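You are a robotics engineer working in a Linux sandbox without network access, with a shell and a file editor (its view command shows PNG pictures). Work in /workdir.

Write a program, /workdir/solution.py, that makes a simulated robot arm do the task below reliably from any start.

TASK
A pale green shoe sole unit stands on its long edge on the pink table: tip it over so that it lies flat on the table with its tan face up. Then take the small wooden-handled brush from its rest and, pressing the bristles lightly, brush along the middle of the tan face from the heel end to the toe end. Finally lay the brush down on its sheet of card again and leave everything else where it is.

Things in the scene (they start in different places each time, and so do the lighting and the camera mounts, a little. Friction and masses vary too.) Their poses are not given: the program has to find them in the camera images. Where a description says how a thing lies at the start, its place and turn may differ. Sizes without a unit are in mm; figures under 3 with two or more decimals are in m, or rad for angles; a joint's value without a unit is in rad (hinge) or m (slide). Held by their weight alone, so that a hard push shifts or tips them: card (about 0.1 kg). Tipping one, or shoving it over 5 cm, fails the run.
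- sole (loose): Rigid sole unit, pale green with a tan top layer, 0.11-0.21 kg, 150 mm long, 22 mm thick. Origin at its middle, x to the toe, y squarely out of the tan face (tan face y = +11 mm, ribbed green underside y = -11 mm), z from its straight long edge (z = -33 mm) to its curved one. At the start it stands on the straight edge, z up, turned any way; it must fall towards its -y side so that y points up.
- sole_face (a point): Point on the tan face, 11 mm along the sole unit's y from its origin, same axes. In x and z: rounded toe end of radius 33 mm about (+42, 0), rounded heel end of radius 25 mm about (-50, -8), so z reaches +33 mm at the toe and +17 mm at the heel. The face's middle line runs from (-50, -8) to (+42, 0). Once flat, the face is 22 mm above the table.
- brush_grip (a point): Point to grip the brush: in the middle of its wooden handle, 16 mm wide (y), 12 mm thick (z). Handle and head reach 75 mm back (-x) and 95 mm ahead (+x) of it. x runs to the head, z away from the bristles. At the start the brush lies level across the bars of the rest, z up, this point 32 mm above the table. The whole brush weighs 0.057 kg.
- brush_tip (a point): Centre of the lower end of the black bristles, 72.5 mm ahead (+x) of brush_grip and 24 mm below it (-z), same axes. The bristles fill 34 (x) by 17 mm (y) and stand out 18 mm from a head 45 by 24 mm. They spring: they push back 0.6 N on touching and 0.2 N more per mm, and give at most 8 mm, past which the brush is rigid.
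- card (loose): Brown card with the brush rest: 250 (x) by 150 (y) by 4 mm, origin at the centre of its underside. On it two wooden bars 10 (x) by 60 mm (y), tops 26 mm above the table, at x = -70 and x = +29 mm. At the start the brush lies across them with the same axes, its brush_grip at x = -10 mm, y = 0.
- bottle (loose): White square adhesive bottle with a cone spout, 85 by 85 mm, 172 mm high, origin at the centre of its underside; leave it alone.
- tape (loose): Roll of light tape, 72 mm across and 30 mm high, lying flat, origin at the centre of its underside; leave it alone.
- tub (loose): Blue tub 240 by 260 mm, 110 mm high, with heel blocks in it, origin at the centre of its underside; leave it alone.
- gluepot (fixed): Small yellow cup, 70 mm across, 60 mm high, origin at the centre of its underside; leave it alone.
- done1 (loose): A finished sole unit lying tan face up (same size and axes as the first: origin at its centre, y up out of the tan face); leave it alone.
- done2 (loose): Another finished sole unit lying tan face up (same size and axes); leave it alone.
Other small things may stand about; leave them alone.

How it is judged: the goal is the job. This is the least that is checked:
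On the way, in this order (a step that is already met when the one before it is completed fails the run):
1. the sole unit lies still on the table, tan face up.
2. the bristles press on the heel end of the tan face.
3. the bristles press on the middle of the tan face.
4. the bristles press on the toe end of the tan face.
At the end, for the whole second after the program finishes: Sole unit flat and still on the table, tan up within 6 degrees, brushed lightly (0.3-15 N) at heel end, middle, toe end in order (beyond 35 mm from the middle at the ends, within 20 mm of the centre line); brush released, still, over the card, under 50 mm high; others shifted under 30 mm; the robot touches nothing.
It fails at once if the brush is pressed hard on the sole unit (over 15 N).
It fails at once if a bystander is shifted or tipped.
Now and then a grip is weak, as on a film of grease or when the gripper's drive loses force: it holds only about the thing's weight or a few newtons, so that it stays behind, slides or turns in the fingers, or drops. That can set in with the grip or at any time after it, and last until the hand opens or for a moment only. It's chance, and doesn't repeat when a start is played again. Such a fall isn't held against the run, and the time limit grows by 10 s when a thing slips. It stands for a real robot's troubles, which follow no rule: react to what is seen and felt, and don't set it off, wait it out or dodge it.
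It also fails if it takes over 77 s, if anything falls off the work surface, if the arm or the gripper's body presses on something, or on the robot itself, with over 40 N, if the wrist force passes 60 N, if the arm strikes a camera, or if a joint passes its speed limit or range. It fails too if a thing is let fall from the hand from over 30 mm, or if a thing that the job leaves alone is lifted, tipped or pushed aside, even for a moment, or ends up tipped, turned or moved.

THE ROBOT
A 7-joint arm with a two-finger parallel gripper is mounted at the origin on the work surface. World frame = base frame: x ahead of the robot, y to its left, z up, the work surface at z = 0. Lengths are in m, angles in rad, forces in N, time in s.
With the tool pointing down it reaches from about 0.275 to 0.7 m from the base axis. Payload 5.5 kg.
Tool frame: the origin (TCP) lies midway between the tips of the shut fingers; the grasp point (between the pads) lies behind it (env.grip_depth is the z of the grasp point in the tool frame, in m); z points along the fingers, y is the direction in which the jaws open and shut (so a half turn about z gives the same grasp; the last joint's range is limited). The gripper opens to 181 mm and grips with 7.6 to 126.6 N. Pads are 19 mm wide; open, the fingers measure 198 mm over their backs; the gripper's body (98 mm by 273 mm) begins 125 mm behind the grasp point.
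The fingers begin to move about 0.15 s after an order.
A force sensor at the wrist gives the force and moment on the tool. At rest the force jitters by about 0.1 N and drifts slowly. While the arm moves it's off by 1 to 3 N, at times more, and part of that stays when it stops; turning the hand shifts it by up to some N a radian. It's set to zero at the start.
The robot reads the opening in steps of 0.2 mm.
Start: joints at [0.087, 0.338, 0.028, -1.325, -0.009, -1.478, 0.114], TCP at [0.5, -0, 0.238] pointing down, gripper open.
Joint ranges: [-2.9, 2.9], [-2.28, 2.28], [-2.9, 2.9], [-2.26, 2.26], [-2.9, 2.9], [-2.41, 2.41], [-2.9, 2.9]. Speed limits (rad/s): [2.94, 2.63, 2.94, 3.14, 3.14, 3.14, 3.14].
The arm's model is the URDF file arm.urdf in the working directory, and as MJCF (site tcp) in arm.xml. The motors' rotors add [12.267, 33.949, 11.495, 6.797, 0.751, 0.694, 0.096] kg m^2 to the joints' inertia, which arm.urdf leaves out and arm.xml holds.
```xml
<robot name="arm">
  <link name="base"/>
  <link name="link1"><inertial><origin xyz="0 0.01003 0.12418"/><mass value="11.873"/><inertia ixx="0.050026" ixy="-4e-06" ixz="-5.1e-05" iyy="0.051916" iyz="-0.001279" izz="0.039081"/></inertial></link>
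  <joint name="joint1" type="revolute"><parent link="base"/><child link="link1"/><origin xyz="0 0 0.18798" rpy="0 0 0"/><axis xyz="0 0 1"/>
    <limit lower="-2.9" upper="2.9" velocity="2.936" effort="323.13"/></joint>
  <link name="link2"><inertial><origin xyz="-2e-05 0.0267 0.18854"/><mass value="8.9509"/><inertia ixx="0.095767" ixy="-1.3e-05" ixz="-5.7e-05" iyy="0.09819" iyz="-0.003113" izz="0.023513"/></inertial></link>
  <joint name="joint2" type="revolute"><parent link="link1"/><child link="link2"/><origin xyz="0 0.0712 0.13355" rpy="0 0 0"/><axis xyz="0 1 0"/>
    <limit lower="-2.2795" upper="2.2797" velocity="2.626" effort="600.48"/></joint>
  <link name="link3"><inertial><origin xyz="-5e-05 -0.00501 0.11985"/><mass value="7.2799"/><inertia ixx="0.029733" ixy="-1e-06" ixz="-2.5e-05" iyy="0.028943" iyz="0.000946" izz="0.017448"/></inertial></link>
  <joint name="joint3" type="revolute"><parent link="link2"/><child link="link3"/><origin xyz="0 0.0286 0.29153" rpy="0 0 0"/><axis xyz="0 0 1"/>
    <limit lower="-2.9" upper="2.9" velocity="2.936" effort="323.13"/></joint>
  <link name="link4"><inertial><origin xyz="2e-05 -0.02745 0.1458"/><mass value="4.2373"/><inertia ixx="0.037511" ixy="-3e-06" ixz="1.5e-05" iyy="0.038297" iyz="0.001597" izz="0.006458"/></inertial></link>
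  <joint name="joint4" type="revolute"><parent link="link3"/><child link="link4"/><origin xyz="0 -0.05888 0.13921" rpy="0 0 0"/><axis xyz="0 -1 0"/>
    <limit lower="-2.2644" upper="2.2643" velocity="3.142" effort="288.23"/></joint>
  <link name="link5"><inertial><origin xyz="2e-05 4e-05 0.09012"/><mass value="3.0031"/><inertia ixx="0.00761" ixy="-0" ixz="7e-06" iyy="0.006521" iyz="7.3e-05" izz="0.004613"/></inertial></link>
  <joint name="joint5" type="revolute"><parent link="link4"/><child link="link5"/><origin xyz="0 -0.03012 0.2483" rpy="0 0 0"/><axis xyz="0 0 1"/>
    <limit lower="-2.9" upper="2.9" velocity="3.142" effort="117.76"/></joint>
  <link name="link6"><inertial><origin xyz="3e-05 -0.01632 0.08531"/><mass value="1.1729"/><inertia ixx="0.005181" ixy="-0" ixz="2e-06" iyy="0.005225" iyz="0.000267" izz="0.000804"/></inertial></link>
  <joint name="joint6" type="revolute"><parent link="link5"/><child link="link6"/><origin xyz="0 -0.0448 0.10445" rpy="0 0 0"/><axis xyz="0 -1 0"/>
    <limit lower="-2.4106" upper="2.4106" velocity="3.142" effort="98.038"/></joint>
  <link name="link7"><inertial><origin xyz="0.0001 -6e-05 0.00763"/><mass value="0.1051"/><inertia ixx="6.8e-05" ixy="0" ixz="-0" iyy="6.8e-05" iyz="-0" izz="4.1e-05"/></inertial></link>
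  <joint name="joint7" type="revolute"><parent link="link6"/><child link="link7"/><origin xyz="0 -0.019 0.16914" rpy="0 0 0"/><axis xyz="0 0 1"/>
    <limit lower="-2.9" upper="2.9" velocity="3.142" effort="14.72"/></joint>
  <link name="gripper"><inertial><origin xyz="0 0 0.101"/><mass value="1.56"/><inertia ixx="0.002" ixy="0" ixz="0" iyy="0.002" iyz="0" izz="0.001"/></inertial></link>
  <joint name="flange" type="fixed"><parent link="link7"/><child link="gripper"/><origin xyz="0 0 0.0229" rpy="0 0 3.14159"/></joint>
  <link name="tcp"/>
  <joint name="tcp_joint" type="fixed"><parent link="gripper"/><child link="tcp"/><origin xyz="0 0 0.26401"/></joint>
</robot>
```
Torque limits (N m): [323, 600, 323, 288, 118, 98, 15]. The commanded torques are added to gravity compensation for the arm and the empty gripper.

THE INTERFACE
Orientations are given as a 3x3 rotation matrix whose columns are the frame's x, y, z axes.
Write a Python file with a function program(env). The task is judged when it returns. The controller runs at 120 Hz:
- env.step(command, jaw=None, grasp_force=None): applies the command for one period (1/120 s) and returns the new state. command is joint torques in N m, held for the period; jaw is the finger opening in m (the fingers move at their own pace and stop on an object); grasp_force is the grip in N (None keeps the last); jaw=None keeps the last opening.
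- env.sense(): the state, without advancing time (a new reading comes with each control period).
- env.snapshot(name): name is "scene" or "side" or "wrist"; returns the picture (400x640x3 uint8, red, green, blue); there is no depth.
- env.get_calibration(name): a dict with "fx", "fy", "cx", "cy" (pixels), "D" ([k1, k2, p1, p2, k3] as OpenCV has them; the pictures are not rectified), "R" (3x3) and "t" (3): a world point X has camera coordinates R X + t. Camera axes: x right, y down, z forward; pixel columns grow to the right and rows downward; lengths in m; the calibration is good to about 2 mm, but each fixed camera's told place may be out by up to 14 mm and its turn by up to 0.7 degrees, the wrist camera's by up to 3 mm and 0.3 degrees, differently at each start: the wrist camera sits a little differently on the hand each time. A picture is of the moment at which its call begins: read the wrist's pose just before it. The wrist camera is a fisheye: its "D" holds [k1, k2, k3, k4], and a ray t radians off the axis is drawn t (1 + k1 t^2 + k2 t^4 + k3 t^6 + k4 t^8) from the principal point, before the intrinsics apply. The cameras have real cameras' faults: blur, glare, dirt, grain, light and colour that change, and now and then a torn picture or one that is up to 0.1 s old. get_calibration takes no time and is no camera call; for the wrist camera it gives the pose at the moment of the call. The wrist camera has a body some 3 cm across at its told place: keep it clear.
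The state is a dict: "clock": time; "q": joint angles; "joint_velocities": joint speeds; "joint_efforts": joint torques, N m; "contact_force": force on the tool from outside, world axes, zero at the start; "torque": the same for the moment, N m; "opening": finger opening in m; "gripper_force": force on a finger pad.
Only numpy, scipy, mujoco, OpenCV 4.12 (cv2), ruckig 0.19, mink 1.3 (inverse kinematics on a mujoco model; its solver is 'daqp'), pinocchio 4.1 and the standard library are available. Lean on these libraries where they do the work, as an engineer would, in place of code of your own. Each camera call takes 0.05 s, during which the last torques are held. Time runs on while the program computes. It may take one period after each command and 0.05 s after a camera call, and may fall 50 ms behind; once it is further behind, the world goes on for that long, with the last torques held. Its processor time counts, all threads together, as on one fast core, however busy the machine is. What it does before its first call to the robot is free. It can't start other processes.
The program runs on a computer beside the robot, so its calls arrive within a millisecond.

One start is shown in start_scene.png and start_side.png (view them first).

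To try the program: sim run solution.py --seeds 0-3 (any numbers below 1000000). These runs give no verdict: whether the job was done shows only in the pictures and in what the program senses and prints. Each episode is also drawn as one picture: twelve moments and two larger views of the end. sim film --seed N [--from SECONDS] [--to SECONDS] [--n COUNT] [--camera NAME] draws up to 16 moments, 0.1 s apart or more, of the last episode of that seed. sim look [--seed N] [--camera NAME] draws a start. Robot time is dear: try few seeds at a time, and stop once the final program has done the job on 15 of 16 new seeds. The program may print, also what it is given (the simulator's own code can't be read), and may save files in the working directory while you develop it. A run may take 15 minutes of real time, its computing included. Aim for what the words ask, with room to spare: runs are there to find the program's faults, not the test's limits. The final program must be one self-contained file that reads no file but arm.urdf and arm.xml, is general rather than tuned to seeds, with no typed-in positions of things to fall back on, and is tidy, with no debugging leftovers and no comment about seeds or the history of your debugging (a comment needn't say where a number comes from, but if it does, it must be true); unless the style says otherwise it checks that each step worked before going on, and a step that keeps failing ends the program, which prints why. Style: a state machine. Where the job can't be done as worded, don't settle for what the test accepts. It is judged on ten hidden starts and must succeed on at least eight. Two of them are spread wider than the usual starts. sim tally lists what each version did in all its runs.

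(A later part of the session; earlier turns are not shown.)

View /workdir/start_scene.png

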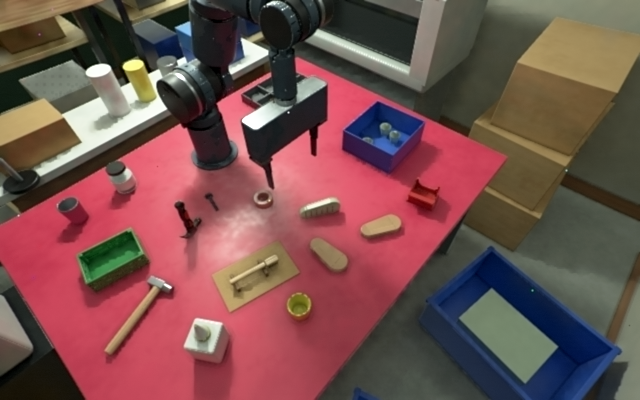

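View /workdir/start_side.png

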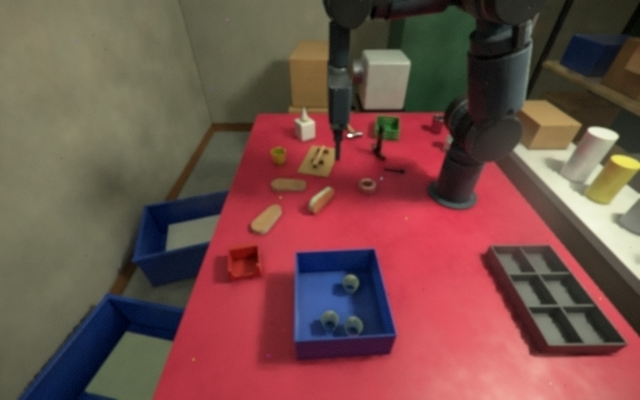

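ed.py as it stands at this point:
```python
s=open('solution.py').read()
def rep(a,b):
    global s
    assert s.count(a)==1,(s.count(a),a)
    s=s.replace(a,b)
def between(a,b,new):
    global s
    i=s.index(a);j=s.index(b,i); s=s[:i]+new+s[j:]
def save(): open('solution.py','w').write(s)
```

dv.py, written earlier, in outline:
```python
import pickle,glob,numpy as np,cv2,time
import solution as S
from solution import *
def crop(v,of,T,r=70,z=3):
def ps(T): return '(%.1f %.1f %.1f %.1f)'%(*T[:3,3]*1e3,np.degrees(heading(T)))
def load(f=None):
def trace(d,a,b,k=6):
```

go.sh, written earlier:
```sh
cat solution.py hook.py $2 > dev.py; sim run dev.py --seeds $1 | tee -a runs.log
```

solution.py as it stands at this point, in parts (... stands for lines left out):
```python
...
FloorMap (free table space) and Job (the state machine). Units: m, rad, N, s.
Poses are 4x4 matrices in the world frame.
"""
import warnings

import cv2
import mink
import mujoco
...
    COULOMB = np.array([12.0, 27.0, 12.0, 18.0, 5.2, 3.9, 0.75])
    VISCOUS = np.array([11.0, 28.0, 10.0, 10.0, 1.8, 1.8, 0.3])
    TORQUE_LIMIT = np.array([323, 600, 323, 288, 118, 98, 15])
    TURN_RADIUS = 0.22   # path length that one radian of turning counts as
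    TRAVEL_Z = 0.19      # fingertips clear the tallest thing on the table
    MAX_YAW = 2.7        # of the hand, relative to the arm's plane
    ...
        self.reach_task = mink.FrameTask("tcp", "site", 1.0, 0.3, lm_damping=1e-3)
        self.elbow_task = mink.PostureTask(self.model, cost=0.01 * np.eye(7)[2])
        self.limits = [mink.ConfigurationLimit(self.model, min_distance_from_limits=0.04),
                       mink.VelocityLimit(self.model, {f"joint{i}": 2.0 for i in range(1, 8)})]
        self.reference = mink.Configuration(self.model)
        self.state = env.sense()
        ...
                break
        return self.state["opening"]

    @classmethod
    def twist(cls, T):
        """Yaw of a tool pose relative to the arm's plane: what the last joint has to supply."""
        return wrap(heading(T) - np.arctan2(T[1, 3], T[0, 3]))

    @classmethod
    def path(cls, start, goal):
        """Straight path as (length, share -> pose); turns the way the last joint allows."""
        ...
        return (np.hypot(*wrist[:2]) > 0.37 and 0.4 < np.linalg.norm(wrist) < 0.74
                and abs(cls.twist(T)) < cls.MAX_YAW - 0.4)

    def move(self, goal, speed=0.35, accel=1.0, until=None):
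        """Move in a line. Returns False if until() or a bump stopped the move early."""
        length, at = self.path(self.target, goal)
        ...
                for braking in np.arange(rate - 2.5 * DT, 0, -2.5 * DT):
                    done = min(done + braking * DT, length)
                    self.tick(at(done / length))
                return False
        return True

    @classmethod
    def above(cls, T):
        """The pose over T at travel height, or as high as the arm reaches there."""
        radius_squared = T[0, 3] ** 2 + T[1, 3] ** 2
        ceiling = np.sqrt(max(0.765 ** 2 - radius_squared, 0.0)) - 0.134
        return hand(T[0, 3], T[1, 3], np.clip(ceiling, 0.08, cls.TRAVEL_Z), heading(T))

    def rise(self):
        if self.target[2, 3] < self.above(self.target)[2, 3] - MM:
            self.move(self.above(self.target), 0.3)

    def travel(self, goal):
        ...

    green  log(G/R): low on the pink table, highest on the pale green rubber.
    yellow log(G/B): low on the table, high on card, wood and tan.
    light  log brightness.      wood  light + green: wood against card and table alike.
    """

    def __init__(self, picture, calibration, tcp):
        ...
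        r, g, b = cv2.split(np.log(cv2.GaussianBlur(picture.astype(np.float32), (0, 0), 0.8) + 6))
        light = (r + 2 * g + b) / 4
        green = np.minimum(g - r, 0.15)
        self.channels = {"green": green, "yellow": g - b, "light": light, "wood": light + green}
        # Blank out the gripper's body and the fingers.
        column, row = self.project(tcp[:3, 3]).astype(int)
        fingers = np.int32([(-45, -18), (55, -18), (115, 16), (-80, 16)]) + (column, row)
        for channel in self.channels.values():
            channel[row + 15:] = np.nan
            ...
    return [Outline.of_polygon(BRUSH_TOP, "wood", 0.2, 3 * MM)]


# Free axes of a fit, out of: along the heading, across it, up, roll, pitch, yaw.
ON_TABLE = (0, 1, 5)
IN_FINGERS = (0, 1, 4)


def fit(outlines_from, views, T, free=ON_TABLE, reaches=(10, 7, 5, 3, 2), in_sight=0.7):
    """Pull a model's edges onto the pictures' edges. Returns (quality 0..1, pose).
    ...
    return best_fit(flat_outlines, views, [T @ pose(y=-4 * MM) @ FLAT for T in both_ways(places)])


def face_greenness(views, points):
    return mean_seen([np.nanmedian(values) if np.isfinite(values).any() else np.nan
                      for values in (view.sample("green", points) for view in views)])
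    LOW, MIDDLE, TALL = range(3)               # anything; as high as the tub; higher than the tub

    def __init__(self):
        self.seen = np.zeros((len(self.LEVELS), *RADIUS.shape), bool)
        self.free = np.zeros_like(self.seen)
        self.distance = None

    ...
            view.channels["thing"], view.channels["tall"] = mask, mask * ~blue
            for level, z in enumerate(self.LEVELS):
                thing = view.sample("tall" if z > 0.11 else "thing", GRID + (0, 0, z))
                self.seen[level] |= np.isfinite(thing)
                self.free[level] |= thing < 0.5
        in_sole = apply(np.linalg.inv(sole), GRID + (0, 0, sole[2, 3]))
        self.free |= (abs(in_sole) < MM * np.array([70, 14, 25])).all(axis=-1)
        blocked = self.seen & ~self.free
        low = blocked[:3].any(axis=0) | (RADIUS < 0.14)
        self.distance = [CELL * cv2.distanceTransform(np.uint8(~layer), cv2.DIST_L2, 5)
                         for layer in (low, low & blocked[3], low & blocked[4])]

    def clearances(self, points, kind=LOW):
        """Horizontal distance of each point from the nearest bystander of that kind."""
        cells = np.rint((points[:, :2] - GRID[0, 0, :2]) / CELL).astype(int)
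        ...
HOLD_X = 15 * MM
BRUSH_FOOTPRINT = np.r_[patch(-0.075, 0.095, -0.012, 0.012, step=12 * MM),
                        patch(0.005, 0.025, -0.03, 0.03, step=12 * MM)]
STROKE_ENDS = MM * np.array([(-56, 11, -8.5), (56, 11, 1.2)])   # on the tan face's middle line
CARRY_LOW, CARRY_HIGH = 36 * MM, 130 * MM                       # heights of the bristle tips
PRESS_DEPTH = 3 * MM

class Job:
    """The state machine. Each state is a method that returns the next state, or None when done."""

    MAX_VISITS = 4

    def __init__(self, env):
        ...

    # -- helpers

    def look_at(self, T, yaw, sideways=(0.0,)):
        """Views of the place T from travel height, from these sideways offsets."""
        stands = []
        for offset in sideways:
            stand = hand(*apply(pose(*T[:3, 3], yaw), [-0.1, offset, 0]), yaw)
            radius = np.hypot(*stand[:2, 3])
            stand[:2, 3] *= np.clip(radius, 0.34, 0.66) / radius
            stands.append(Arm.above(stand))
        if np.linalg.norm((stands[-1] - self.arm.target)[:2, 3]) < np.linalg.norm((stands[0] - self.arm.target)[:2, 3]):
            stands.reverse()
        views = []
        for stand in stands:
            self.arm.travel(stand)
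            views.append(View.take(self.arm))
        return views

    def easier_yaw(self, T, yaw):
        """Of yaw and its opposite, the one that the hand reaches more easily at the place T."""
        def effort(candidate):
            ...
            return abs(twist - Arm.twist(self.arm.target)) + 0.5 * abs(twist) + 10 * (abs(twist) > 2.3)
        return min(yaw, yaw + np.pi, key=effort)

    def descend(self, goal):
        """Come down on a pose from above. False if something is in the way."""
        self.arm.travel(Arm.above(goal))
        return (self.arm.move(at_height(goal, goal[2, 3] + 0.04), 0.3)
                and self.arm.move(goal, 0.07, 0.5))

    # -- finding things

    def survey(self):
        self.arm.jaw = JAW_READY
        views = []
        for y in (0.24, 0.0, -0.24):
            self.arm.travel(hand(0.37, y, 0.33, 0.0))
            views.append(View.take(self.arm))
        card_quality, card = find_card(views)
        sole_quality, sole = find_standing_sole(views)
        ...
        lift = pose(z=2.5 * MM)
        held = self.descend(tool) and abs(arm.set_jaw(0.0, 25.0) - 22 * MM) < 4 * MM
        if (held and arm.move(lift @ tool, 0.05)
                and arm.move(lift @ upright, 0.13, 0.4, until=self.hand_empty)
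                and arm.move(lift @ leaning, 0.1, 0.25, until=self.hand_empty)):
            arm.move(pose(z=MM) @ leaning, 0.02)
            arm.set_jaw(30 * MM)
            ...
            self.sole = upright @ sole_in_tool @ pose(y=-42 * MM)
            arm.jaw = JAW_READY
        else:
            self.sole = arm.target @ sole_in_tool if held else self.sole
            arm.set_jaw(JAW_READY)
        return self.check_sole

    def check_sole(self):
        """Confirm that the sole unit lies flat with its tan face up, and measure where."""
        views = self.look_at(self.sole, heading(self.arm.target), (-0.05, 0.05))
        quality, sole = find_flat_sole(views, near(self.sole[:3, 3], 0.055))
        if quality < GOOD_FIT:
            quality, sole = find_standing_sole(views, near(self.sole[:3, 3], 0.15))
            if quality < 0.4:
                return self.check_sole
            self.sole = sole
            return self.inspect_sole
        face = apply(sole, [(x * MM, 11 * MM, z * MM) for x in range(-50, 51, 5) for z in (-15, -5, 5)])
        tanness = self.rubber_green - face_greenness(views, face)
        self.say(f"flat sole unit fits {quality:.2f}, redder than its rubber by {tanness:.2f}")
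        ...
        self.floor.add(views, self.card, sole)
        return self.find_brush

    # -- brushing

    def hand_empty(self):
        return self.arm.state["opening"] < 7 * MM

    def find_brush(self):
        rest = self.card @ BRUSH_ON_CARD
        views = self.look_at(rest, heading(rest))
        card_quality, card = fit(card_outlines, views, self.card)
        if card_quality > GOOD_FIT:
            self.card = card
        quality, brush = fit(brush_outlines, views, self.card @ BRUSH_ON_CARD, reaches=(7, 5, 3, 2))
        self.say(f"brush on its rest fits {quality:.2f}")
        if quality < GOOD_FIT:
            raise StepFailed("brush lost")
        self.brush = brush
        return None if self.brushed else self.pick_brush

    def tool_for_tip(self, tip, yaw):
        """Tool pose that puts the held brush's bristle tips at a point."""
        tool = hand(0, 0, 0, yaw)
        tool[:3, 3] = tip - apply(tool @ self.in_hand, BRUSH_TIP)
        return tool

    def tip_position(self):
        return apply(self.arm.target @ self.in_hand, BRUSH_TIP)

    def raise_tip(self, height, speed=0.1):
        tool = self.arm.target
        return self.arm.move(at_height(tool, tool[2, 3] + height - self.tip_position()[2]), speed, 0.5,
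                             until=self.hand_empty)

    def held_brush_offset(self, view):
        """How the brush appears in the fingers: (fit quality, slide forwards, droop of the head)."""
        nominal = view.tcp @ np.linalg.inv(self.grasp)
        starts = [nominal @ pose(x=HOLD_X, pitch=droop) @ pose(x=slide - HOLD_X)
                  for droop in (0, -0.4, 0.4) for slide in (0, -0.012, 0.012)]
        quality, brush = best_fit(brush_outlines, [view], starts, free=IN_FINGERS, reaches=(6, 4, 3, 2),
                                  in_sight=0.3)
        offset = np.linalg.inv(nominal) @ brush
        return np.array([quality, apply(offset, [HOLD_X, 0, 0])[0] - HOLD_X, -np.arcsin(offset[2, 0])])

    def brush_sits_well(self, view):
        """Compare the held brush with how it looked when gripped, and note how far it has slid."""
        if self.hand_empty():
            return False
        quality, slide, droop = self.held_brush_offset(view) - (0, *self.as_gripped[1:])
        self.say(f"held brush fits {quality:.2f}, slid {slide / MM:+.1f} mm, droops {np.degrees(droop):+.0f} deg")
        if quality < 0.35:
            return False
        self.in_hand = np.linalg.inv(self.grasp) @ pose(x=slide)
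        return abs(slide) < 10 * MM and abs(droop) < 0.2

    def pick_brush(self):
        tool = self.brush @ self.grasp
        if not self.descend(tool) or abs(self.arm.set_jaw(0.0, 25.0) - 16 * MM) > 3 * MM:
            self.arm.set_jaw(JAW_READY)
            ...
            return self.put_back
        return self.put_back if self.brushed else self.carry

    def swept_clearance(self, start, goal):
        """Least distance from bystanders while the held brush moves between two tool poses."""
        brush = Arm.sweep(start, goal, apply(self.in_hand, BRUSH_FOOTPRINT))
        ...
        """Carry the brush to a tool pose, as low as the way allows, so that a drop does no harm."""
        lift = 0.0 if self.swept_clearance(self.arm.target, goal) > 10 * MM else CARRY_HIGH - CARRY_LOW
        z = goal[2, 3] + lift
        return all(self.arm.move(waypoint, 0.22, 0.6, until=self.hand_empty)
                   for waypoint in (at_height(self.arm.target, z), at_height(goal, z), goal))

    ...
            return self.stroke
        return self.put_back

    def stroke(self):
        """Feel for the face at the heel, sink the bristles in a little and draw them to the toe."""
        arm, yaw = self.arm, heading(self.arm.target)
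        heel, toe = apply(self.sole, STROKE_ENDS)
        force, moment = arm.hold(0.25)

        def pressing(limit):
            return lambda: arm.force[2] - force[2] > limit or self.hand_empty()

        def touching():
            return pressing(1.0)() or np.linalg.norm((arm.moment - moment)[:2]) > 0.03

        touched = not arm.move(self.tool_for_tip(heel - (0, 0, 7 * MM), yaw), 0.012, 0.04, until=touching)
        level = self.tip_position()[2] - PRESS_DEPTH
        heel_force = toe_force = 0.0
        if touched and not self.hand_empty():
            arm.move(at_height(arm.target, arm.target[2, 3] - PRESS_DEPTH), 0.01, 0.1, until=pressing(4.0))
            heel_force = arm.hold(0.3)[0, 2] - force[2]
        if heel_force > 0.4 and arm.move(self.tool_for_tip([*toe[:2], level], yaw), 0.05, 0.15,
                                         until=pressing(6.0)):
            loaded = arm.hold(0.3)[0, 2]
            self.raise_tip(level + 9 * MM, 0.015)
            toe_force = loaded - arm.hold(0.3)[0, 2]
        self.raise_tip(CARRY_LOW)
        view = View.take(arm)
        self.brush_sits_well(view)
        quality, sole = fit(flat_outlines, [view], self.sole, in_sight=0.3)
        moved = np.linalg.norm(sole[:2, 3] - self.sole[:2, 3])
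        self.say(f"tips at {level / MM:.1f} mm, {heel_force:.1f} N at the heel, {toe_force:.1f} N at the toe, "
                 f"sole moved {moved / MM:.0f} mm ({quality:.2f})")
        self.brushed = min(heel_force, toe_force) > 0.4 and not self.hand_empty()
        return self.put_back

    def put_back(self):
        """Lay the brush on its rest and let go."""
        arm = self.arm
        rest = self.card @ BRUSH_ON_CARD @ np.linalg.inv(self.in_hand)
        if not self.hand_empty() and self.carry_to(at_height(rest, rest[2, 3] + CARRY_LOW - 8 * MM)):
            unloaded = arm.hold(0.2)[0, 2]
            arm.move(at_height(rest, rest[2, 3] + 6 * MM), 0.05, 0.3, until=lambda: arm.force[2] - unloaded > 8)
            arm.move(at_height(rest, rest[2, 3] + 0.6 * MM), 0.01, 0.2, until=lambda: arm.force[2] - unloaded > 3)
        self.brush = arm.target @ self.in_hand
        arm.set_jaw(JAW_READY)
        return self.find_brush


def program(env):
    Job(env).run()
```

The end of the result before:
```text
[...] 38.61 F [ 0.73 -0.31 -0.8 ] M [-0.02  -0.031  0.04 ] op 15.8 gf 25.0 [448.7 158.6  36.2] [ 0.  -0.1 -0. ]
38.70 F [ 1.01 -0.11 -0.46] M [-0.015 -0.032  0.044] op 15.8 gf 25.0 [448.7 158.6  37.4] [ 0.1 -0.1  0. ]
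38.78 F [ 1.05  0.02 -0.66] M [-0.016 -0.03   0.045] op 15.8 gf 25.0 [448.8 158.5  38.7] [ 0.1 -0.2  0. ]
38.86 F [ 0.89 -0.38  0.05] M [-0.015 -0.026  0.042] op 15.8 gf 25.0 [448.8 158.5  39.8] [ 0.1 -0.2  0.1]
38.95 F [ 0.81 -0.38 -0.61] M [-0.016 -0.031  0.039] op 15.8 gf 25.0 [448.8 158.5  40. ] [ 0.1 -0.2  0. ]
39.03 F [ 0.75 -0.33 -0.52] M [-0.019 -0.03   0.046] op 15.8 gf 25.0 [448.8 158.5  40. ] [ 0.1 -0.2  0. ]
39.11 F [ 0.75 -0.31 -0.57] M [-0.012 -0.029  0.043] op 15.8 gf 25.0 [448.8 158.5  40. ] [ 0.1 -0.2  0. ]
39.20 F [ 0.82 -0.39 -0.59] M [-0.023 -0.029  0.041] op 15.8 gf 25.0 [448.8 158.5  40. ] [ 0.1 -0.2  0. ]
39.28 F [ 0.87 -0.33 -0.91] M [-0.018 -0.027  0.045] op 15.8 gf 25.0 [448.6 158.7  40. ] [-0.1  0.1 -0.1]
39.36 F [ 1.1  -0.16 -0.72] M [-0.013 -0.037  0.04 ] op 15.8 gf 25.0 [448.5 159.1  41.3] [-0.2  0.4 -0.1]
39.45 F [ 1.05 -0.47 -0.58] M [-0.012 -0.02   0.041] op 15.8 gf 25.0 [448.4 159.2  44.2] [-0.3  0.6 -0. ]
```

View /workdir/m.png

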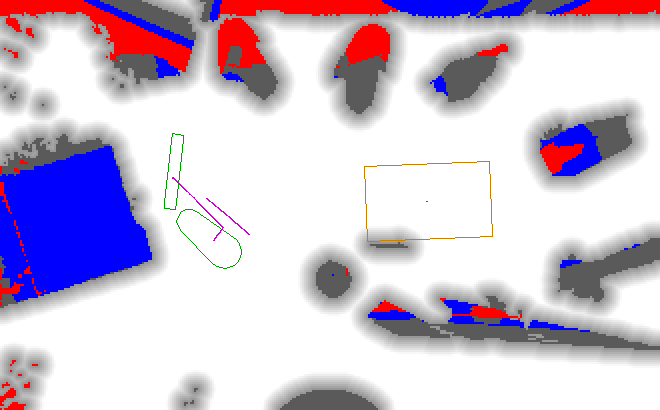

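```bash
cd /workdir; python3 - <<'E'
from ed import *
import ed
# --- arm
rep("TURN_RADIUS = 0.22","TURN_RADIUS = 0.25")
rep('{f"joint{i}": 2.0 for','{f"joint{i}": 2.2 for')
rep("speed=0.35, accel=1.0, until=None","speed=0.45, accel=1.4, until=None")
rep('''                return False
        return True
''','''                return False
        for _ in range(60):   # the joints' speed limits may have held the arm back
            if abs(self.velocity).max() < 0.01:
                break
            self.tick(goal)
        return True
''')
rep("self.move(self.above(self.target), 0.3)","self.move(self.above(self.target))")
# --- view mask
between("        fingers = np.int32","    @classmethod\n    def take",'''        gripper = np.int32([(-700, -70), (-200, 15), (-80, 15), (-45, -18), (55, -18), (115, 15),
                            (200, 15), (700, -70), (700, 400), (-700, 400)]) + (column, row)
        for channel in self.channels.values():
            cv2.fillPoly(channel, [gripper], np.nan)

''')
rep('''    light  log brightness.      wood  light + green: wood against card and table alike.
''','''    wood   log brightness + green: wood stands out from card and table alike.
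    dark   -log brightness: high on the bristles.
''')
rep('"light": light, "wood": light + green','"wood": light + green, "dark": -light')
# --- brush models
rep('''# Free axes of a fit''','''def rectangle(x0, x1, y0, y1, z):
    return MM * np.array([(x0, y0, z), (x1, y0, z), (x1, y1, z), (x0, y1, z)])


# A brush that has rolled over. These use a frame that runs along the handle with z still up.
def brush_on_back_outlines(eye):
    return brush_outlines(eye) + [Outline.of_polygon(rectangle(55.5, 89.5, -8.5, 8.5, 24), "dark", 0.4, 3 * MM)]


def brush_on_side_outlines(side):
    bristles = rectangle(55.5, 89.5, *sorted((6 * side, 24 * side)), 8)
    return lambda eye: [Outline.of_polygon(rectangle(-75, 95, -6, 6, 8), "wood", 0.2, 3 * MM),
                        Outline.of_polygon(bristles, "dark", 0.4, 3 * MM)]


# Free axes of a fit''')
rep("IN_FINGERS = (0, 1, 4)\n","IN_FINGERS = (0, 1, 4)\nANYHOW = (0, 1, 2, 4, 5)\n")
rep('''def face_greenness''','''def find_loose_brush(views, where):
    """The brush however it lies: (quality, pose, whether its bristles point down)."""
    places = scan_for_bars(views, "wood", 26 * MM, 0.165, 16 * MM, where, 3)
    starts = [T @ pose(x=x, z=20 * MM) for T in both_ways(places) for x in (-18 * MM, -2 * MM)]
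    models = (brush_outlines, brush_on_back_outlines, brush_on_side_outlines(1), brush_on_side_outlines(-1))
    fits = [best_fit(model, views, starts, free=ANYHOW, reaches=(9, 7, 5, 3, 2)) for model in models]
    quality, brush = fits[0]
    head, handle = (mean_seen([view.sample("dark", apply(brush, patch(x0, x1, -3 * MM, 3 * MM, 6 * MM)))
                               for view in views]) for x0, x1 in ((0.065, 0.08), (-0.06, 0.04)))
    rolled = max(fits[1:], key=lambda result: result[0])
    if quality >= rolled[0] and not head > handle + 0.7:
        return quality, brush, True
    return *rolled, False


def face_greenness''')
# --- map
rep('''        self.seen = np.zeros((len(self.LEVELS), *RADIUS.shape), bool)
        self.free = np.zeros_like(self.seen)''','''        self.sightings = np.zeros((len(self.LEVELS), *RADIUS.shape), int)
        self.free = np.zeros(self.sightings.shape, bool)''')
rep("self.seen[level] |= np.isfinite(thing)","self.sightings[level] += np.isfinite(thing)")
between("        blocked = self.seen & ~self.free","    def clearances(",'''        # One view is enough to suspect a thing, but it takes two to tell its height.
        needed = np.array([1, 2, 2, 2, 2])[:, None, None]
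        blocked = [cv2.morphologyEx(np.uint8(layer), cv2.MORPH_OPEN, np.ones((3, 3), np.uint8)) > 0
                   for layer in (self.sightings >= needed) & ~self.free]
        low = np.any(blocked[:3], axis=0) | (RADIUS < 0.14)
        middle = low & blocked[3]
        self.distance = [CELL * cv2.distanceTransform(np.uint8(~layer), cv2.DIST_L2, 5)
                         for layer in (low, middle, middle & blocked[4])]

''')
rep("CARRY_LOW, CARRY_HIGH = 36 * MM","CARRY_LOW, CARRY_HIGH = 34 * MM")
rep("STROKE_ENDS =","FINGERTIPS = np.r_[patch(-0.013, 0.013, 0.008, 0.034, step=4 * MM),   # tool frame, as the jaws close\n                   patch(-0.013, 0.013, -0.034, -0.008, step=4 * MM)]\nSTROKE_ENDS =")
between("    MAX_VISITS = 4","    def say",'''    MAX_VISITS = 5

    def __init__(self, env):
        self.arm = Arm(env)
        self.floor = FloorMap()
        self.sole = self.card = self.brush = None   # last known poses
        self.rubber_green = None     # colour of the sole unit's green rubber
        self.bristles_down = True
        self.grasp = None            # tool in the brush's frame when it was gripped
        self.as_gripped = None       # how the brush looked in the fingers before it was lifted
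        self.in_hand = None          # brush in the tool's frame
        self.sag = 0.0               # how much lower than that its head may hang
        self.brushed = False
        self.repeats = 0             # how often the present state has just been repeated

    def run(self):
        state, previous, visits = self.survey, None, Counter()
        try:
            while state:
                name = state.__name__
                if visits[name] == self.MAX_VISITS:
                    raise StepFailed(f"{name} was tried {visits[name]} times without success")
                visits[name] += 1
                self.repeats = self.repeats + 1 if state == previous else 0
                self.say(name)
                previous, state = state, state()
            self.say("done")
        except StepFailed as failure:
            self.say(f"giving up: {failure}")
        self.arm.rise()
        self.arm.park()

''')
rep("import warnings\n","import warnings\nfrom collections import Counter\n")
between("    def look_at","    def easier_yaw",'''    def look_at(self, T, yaw, sideways=(0.0,)):
        """Views of the place T from these sideways offsets; a repeated look is from elsewhere."""
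        stands, dodge = [], (0.0, 0.06, -0.06)[self.repeats % 3]
        for offset in sideways:
            stand = hand(*apply(pose(*T[:3, 3], yaw), [-0.1, offset + dodge, 0]), yaw)
            radius = np.hypot(*stand[:2, 3])
            stand[:2, 3] *= np.clip(radius, 0.34, 0.66) / radius
            stands.append(Arm.above(stand))
        stands.sort(key=lambda stand: np.linalg.norm((stand - self.arm.target)[:2, 3]))
        views = []
        for stand in stands:
            self.arm.travel(stand)
            views.append(View.take(self.arm))
        return views

''')
between("    def descend","    # -- finding",'''    def descend(self, goal, careful=0.0):
        """Come down on a pose from above, the last stretch `careful` by feel. False if blocked."""
        arm, z = self.arm, goal[2, 3] + careful
        arm.travel(Arm.above(goal))
        if not (arm.move(at_height(goal, z + 0.04)) and arm.move(at_height(goal, z), 0.09, 0.6)):
            return False
        return not careful or arm.move(goal, 0.01, 0.2, until=self.pushed_up(3.0))

    def pushed_up(self, limit):
        """A test for an upward force of more than limit beyond the present one."""
        unloaded = self.arm.hold(0.15)[0, 2]
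        return lambda: self.arm.force[2] - unloaded > limit

    def hand_empty(self):
        return self.arm.state["opening"] < 7 * MM

    def grip_failing(self):
        return self.hand_empty() or self.arm.state["gripper_force"] < 0.4 * self.arm.grip_force

''')
rep('''        for y in (0.24, 0.0, -0.24):
            self.arm.travel(hand(0.37, y, 0.33, 0.0))
''','''        for bearing in np.array([0.6, 0.0, -0.6]) + 0.1 * self.repeats * (-1) ** self.repeats:
            self.arm.travel(pose(yaw=bearing) @ hand(0.38, 0.0, 0.33, 0.0))
''')
rep("arm.move(lift @ upright, 0.13, 0.4, until=self.hand_empty)","arm.move(lift @ upright, 0.15, 0.5, until=self.grip_failing)")
rep("arm.move(lift @ leaning, 0.1, 0.25,","arm.move(lift @ leaning, 0.13, 0.35,")
rep("self.sole = arm.target @ sole_in_tool if held else self.sole\n",'self.say("the grip on the sole unit failed")\n            self.sole = arm.target @ sole_in_tool if held else self.sole\n')
rep('''        quality, sole = find_flat_sole(views, near(self.sole[:3, 3], 0.055))
        if quality < GOOD_FIT:
            quality, sole = find_standing_sole(views, near(self.sole[:3, 3], 0.15))
            if quality < 0.4:
                return self.check_sole
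            self.sole = sole
            return self.inspect_sole
''','''        where = near(self.sole[:3, 3], 0.15) & (self.floor.distance[FloorMap.LOW] > 5 * MM)
        quality, sole = find_flat_sole(views, where)
        standing_quality, standing = find_standing_sole(views, where)
        if max(quality, standing_quality) < 0.45:
            return self.check_sole
        if standing_quality > quality:
            self.sole = standing
            return self.inspect_sole
''')
between("    # -- brushing","    def tool_for_tip",'''    # -- brushing

    def find_brush(self):
        """Measure the brush on its rest, if that is where it should be."""
        rest = self.card @ BRUSH_ON_CARD
        if np.linalg.norm((self.brush - rest)[:3, 3]) > 30 * MM or not self.bristles_down:
            return self.search_brush
        views = self.look_at(rest, heading(rest))
        self.follow_card(views)
        quality, brush = fit(brush_outlines, views, self.card @ BRUSH_ON_CARD, reaches=(7, 5, 3, 2))
        self.say(f"brush on its rest fits {quality:.2f}")
        if quality < 0.65:
            return self.search_brush
        self.brush = brush
        return None if self.brushed else self.pick_brush

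    def follow_card(self, views):
        quality, card = fit(card_outlines, views, self.card, reaches=(14, 10, 6, 3, 2))
        if quality > GOOD_FIT:
            self.card = card

    def search_brush(self):
        """Find a brush that has slipped or dropped."""
        views = self.look_at(self.brush, heading(self.arm.target), (-0.1, 0.1))
        self.follow_card(views)
        quality, brush, bristles_down = find_loose_brush(views, near(self.brush[:3, 3], 0.12 + 0.06 * self.repeats))
        self.say(f"loose brush fits {quality:.2f}, bristles {'down' if bristles_down else 'not down'}")
        if quality < 0.45 or (not bristles_down and not self.brushed and self.repeats < 2):
            return self.search_brush
        self.brush, self.bristles_down = brush, bristles_down
        if not self.brushed and not bristles_down:
            raise StepFailed("the brush has rolled over, and it cannot be gripped with its bristles down")
        on_card = apply(np.linalg.inv(self.card) @ brush, BRUSH_TOP)
        return None if self.brushed and (abs(on_card[:, :2]) < (0.125, 0.075)).all() else self.pick_brush

    def ground_under(self, points):
        """Height of the highest known surface under the points."""
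        x, y, _ = apply(np.linalg.inv(self.card), points).T
        on_bar = (np.minimum(abs(x + 70 * MM), abs(x - 29 * MM)) < 5 * MM) & (abs(y) < 32 * MM)
        on_sole = (abs(apply(np.linalg.inv(self.sole), points)[:, ::2]) < (0.077, 0.035)).all(axis=1)
        on_card = (abs(x) < 0.125) & (abs(y) < 0.075)
        return max(26 * MM * on_bar.any(), SOLE_TOP * on_sole.any(), 4 * MM * on_card.any())

    def choose_grasp(self):
        """The tool in the brush's frame, with the fingertips clear of whatever the brush lies on."""
        depth, options = self.arm.env.grip_depth, []
        for x in HOLD_X - MM * np.arange(0, 51, 5):
            tips = apply(self.brush @ pose(x=x, z=depth, roll=np.pi), FINGERTIPS)
            shallower = max(self.ground_under(tips) + 2.5 * MM - tips[:, 2].min(), 0)
            crowding = max(6 * MM - self.floor.clearances(tips).min(), 0)
            options.append((shallower + 3 * crowding + 0.1 * (HOLD_X - x), x, shallower))
        _, x, shallower = min(options)
        return pose(x=x, z=depth + shallower, roll=np.pi)

''')
between("    def raise_tip","    def swept_clearance",'''    def raise_tip(self, height, speed=0.1, until=None):
        tool = self.arm.target
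        goal = hand(*tool[:3, 3], heading(tool))
        goal[2, 3] += height - apply(goal @ self.in_hand, BRUSH_TIP)[2]
        return self.arm.move(goal, speed, 0.5, until)

    def held_brush_offset(self, view):
        """How the brush appears in the fingers: (fit quality, slide forwards, droop of the head)."""
        nominal, hold_x = view.tcp @ np.linalg.inv(self.grasp), self.grasp[0, 3]
        starts = [nominal @ pose(x=hold_x, pitch=droop) @ pose(x=slide - hold_x)
                  for droop in (0, -0.4, 0.4) for slide in (0, -0.012, 0.012)]
        quality, brush = best_fit(brush_outlines, [view], starts, free=IN_FINGERS, reaches=(6, 4, 3, 2),
                                  in_sight=0.3)
        offset = np.linalg.inv(nominal) @ brush
        return np.array([quality, apply(offset, [hold_x, 0, 0])[0] - hold_x, -np.arcsin(offset[2, 0])])

    def brush_sits_well(self, view):
        """Compare the held brush with how it looked when gripped, and note how it has shifted."""
        if self.hand_empty() or not self.bristles_down:
            return not self.grip_failing()
        quality, slide, droop = self.held_brush_offset(view) - (0, *self.as_gripped[1:])
        self.say(f"held brush fits {quality:.2f}, slid {slide / MM:+.1f} mm, droops {np.degrees(droop):+.0f} deg")
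        recognised = quality > 0.35
        self.sag = 0.0 if recognised and droop < 0.3 else 25 * MM
        if not recognised or abs(droop) > 0.3:
            return False
        self.in_hand = np.linalg.inv(self.grasp) @ pose(x=slide)
        return abs(slide) < 10 * MM and not self.grip_failing()

    def pick_brush(self):
        arm = self.arm
        self.grasp = self.choose_grasp()
        self.in_hand, self.sag = np.linalg.inv(self.grasp), 0.0
        tool = self.brush @ self.grasp
        if abs(Arm.twist(tool)) > Arm.MAX_YAW or not 0.3 < np.hypot(*tool[:2, 3]) < 0.75:
            raise StepFailed("the brush lies where the hand cannot take it")
        on_rest = abs(self.brush - self.card @ BRUSH_ON_CARD)[:3, 3].max() < 5 * MM
        reached = self.descend(tool, 0.0 if on_rest else 14 * MM)
        if reached and 10 * MM < arm.set_jaw(0.0, 25.0) < 20 * MM:
            self.as_gripped = self.held_brush_offset(View.take(arm))
            if self.raise_tip(CARRY_LOW, until=self.grip_failing) and self.brush_sits_well(View.take(arm)):
                return self.put_back if self.brushed else self.carry
            self.set_down(tool)
        self.say("the grip on the brush failed")
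        arm.set_jaw(JAW_READY)
        return self.find_brush if reached else self.search_brush

''')
rep("self.arm.move(waypoint, 0.22, 0.6, until=self.hand_empty)","self.arm.move(waypoint, 0.18, 0.6, until=self.hand_empty)")
between("    def stroke(self)","def program",'''    def stroke(self):
        """Feel for the face at the heel, sink the bristles in a little and draw them to the toe."""
        arm, yaw = self.arm, heading(self.arm.target)
        heel, toe = apply(self.sole, STROKE_ENDS)
        force, moment = arm.hold(0.25)

        def pressing(limit):
            return lambda: arm.force[2] - force[2] > limit or self.grip_failing()

        def touching():
            return pressing(1.0)() or np.linalg.norm((arm.moment - moment)[:2]) > 0.03

        heel_force = toe_force = 0.0
        if not arm.move(self.tool_for_tip(heel - (0, 0, 8 * MM), yaw), 0.012, 0.06, until=touching):
            for depth in (PRESS_DEPTH, PRESS_DEPTH / 2):
                if heel_force < 0.7 and arm.move(pose(z=-depth) @ arm.target, 0.01, 0.1, until=pressing(4.0)):
                    heel_force = arm.hold(0.3)[0, 2] - force[2]
        level = self.tip_position()[2]
        if heel_force > 0.5 and arm.move(self.tool_for_tip([*toe[:2], level], yaw), 0.05, 0.15,
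                                         until=pressing(5.0)):
            loaded = arm.hold(0.3)[0, 2]
            self.raise_tip(level + 9 * MM, 0.02)
            toe_force = loaded - arm.hold(0.3)[0, 2]
        self.raise_tip(max(CARRY_LOW, level + 12 * MM))
        view = View.take(arm)
        self.brush_sits_well(view)
        quality, sole = fit(flat_outlines, [view], self.sole, reaches=(14, 10, 6, 3, 2), in_sight=0.3)
        moved = np.linalg.norm(apply(sole, STROKE_ENDS[1]) - toe) if quality > GOOD_FIT else 0.0
        self.say(f"bristle tips at {level / MM:.1f} mm, {heel_force:.1f} N at the heel, "
                 f"{toe_force:.1f} N at the toe, sole unit moved {moved / MM:.0f} mm")
        self.brushed = min(heel_force, toe_force) > 0.5 and moved < 12 * MM
        return self.put_back

    def set_down(self, tool):
        """Lower the held brush by feel, gripping so lightly that it can turn level as it lands."""
        arm = self.arm
        if self.hand_empty():
            return
        arm.grip_force = 8.0
        landed = self.pushed_up(4.0)
        for height, speed in ((9 * MM + self.sag, 0.05), (0.6 * MM, 0.012)):
            if arm.target[2, 3] > tool[2, 3] + height and not arm.move(
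                    pose(z=height) @ tool, speed, 0.3, until=lambda: landed() or self.hand_empty()):
                break

    def put_back(self):
        """Lay the brush on its rest and let go."""
        arm = self.arm
        rest = self.card @ BRUSH_ON_CARD @ np.linalg.inv(self.in_hand)
        over_rest = pose(z=CARRY_LOW - 8 * MM + self.sag) @ rest
        if not self.hand_empty() and not self.carry_to(over_rest) and not self.hand_empty():
            return self.put_back
        self.set_down(rest)
        self.brush = arm.target @ self.in_hand
        if self.hand_empty():
            self.say("the brush has dropped")
        arm.set_jaw(JAW_READY)
        return self.find_brush if self.brushed else self.check_sole


''')
save()
E
sh go.sh 51,34; cat > mm.py <<'E'
from dv import *
import sys
n=int(sys.argv[1]);ims=[mapimg(load(f)) for f in sorted(glob.glob('data/r*'))[-n:]]
if n%2: ims.append(ims[0]*0)
cv2.imwrite('m.png',np.vstack([np.hstack(ims[i:i+2]) for i in range(0,n,2)]))
E
python3 mm.py 2
```

View /workdir/m.png

```text
seed 51: ran (16.04 s, 0.98 s of it while the program computed)
  peaks (forces smoothed over 0.04 s; joint_speed as a share of its limit): {'wrist_N': 37.09, 'joint_speed': 1.03}
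  printed:
    data/r22117645.pkl
      0.0 s  survey
      4.7 s  card fits 0.70, standing sole unit 0.66
      4.8 s  inspect_sole
      7.4 s  fits 0.69, turned round 0.51, tan side +0.026
      7.5 s  tip_sole
      7.5 s  tipping it 71 mm away, turned by 0 deg, cost 0.07
     13.9 s  check_sole
     14.5 s  giving up: the arm bumped into something while travelling
seed 34: ran (60.81 s, 1.97 s of it while the program computed)
  peaks (forces smoothed over 0.04 s; joint_speed as a share of its limit): {'wrist_N': 12.28, 'joint_speed': 0.65}
  printed:
    data/r22117645.pkl
      0.0 s  survey
      4.8 s  card fits 0.78, standing sole unit 0.58
      4.9 s  inspect_sole
      8.2 s  fits 0.63, turned round 0.47, tan side +0.023
      8.2 s  tip_sole
      8.2 s  tipping it 25 mm away, turned by 0 deg, cost 0.03
     14.5 s  check_sole
     17.6 s  flat sole unit fits 0.76, redder than its rubber by 0.25
     17.6 s  find_brush
     19.4 s  brush on its rest fits 0.91
     19.4 s  pick_brush
     23.3 s  held brush fits 0.86, slid +0.1 mm, droops +6 deg
     23.3 s  carry
     26.2 s  held brush fits 0.93, slid -0.5 mm, droops +1 deg
     26.2 s  stroke
     29.4 s  held brush fits 0.93, slid -0.8 mm, droops +2 deg
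     29.4 s  bristle tips at 14.0 mm, 0.0 N at the heel, 0.0 N at the toe, sole unit moved 3 mm
     29.4 s  put_back
     33.3 s  check_sole
     36.8 s  flat sole unit fits 0.79, redder than its rubber by 0.25
     36.9 s  find_brush
     38.6 s  brush on its rest fits 0.94
     38.6 s  pick_brush
     42.6 s  held brush fits 0.89, slid -0.8 mm, droops -0 deg
     42.6 s  carry
     45.5 s  held brush fits 0.93, slid +0.1 mm, droops -5 deg
     45.5 s  stroke
     52.4 s  held brush fits 0.86, slid -1.8 mm, droops -5 deg
     52.4 s  bristle tips at 18.9 mm, 1.6 N at the heel, 1.4 N at the toe, sole unit moved 1 mm
     52.4 s  put_back
     57.4 s  find_brush
     59.3 s  brush on its rest fits 0.94
     59.3 s  done
seed 34 drawn, picture: /workdir/pics/film_8_34.png
seed 51 drawn, picture: /workdir/pics/film_8_51.png
2 run
```

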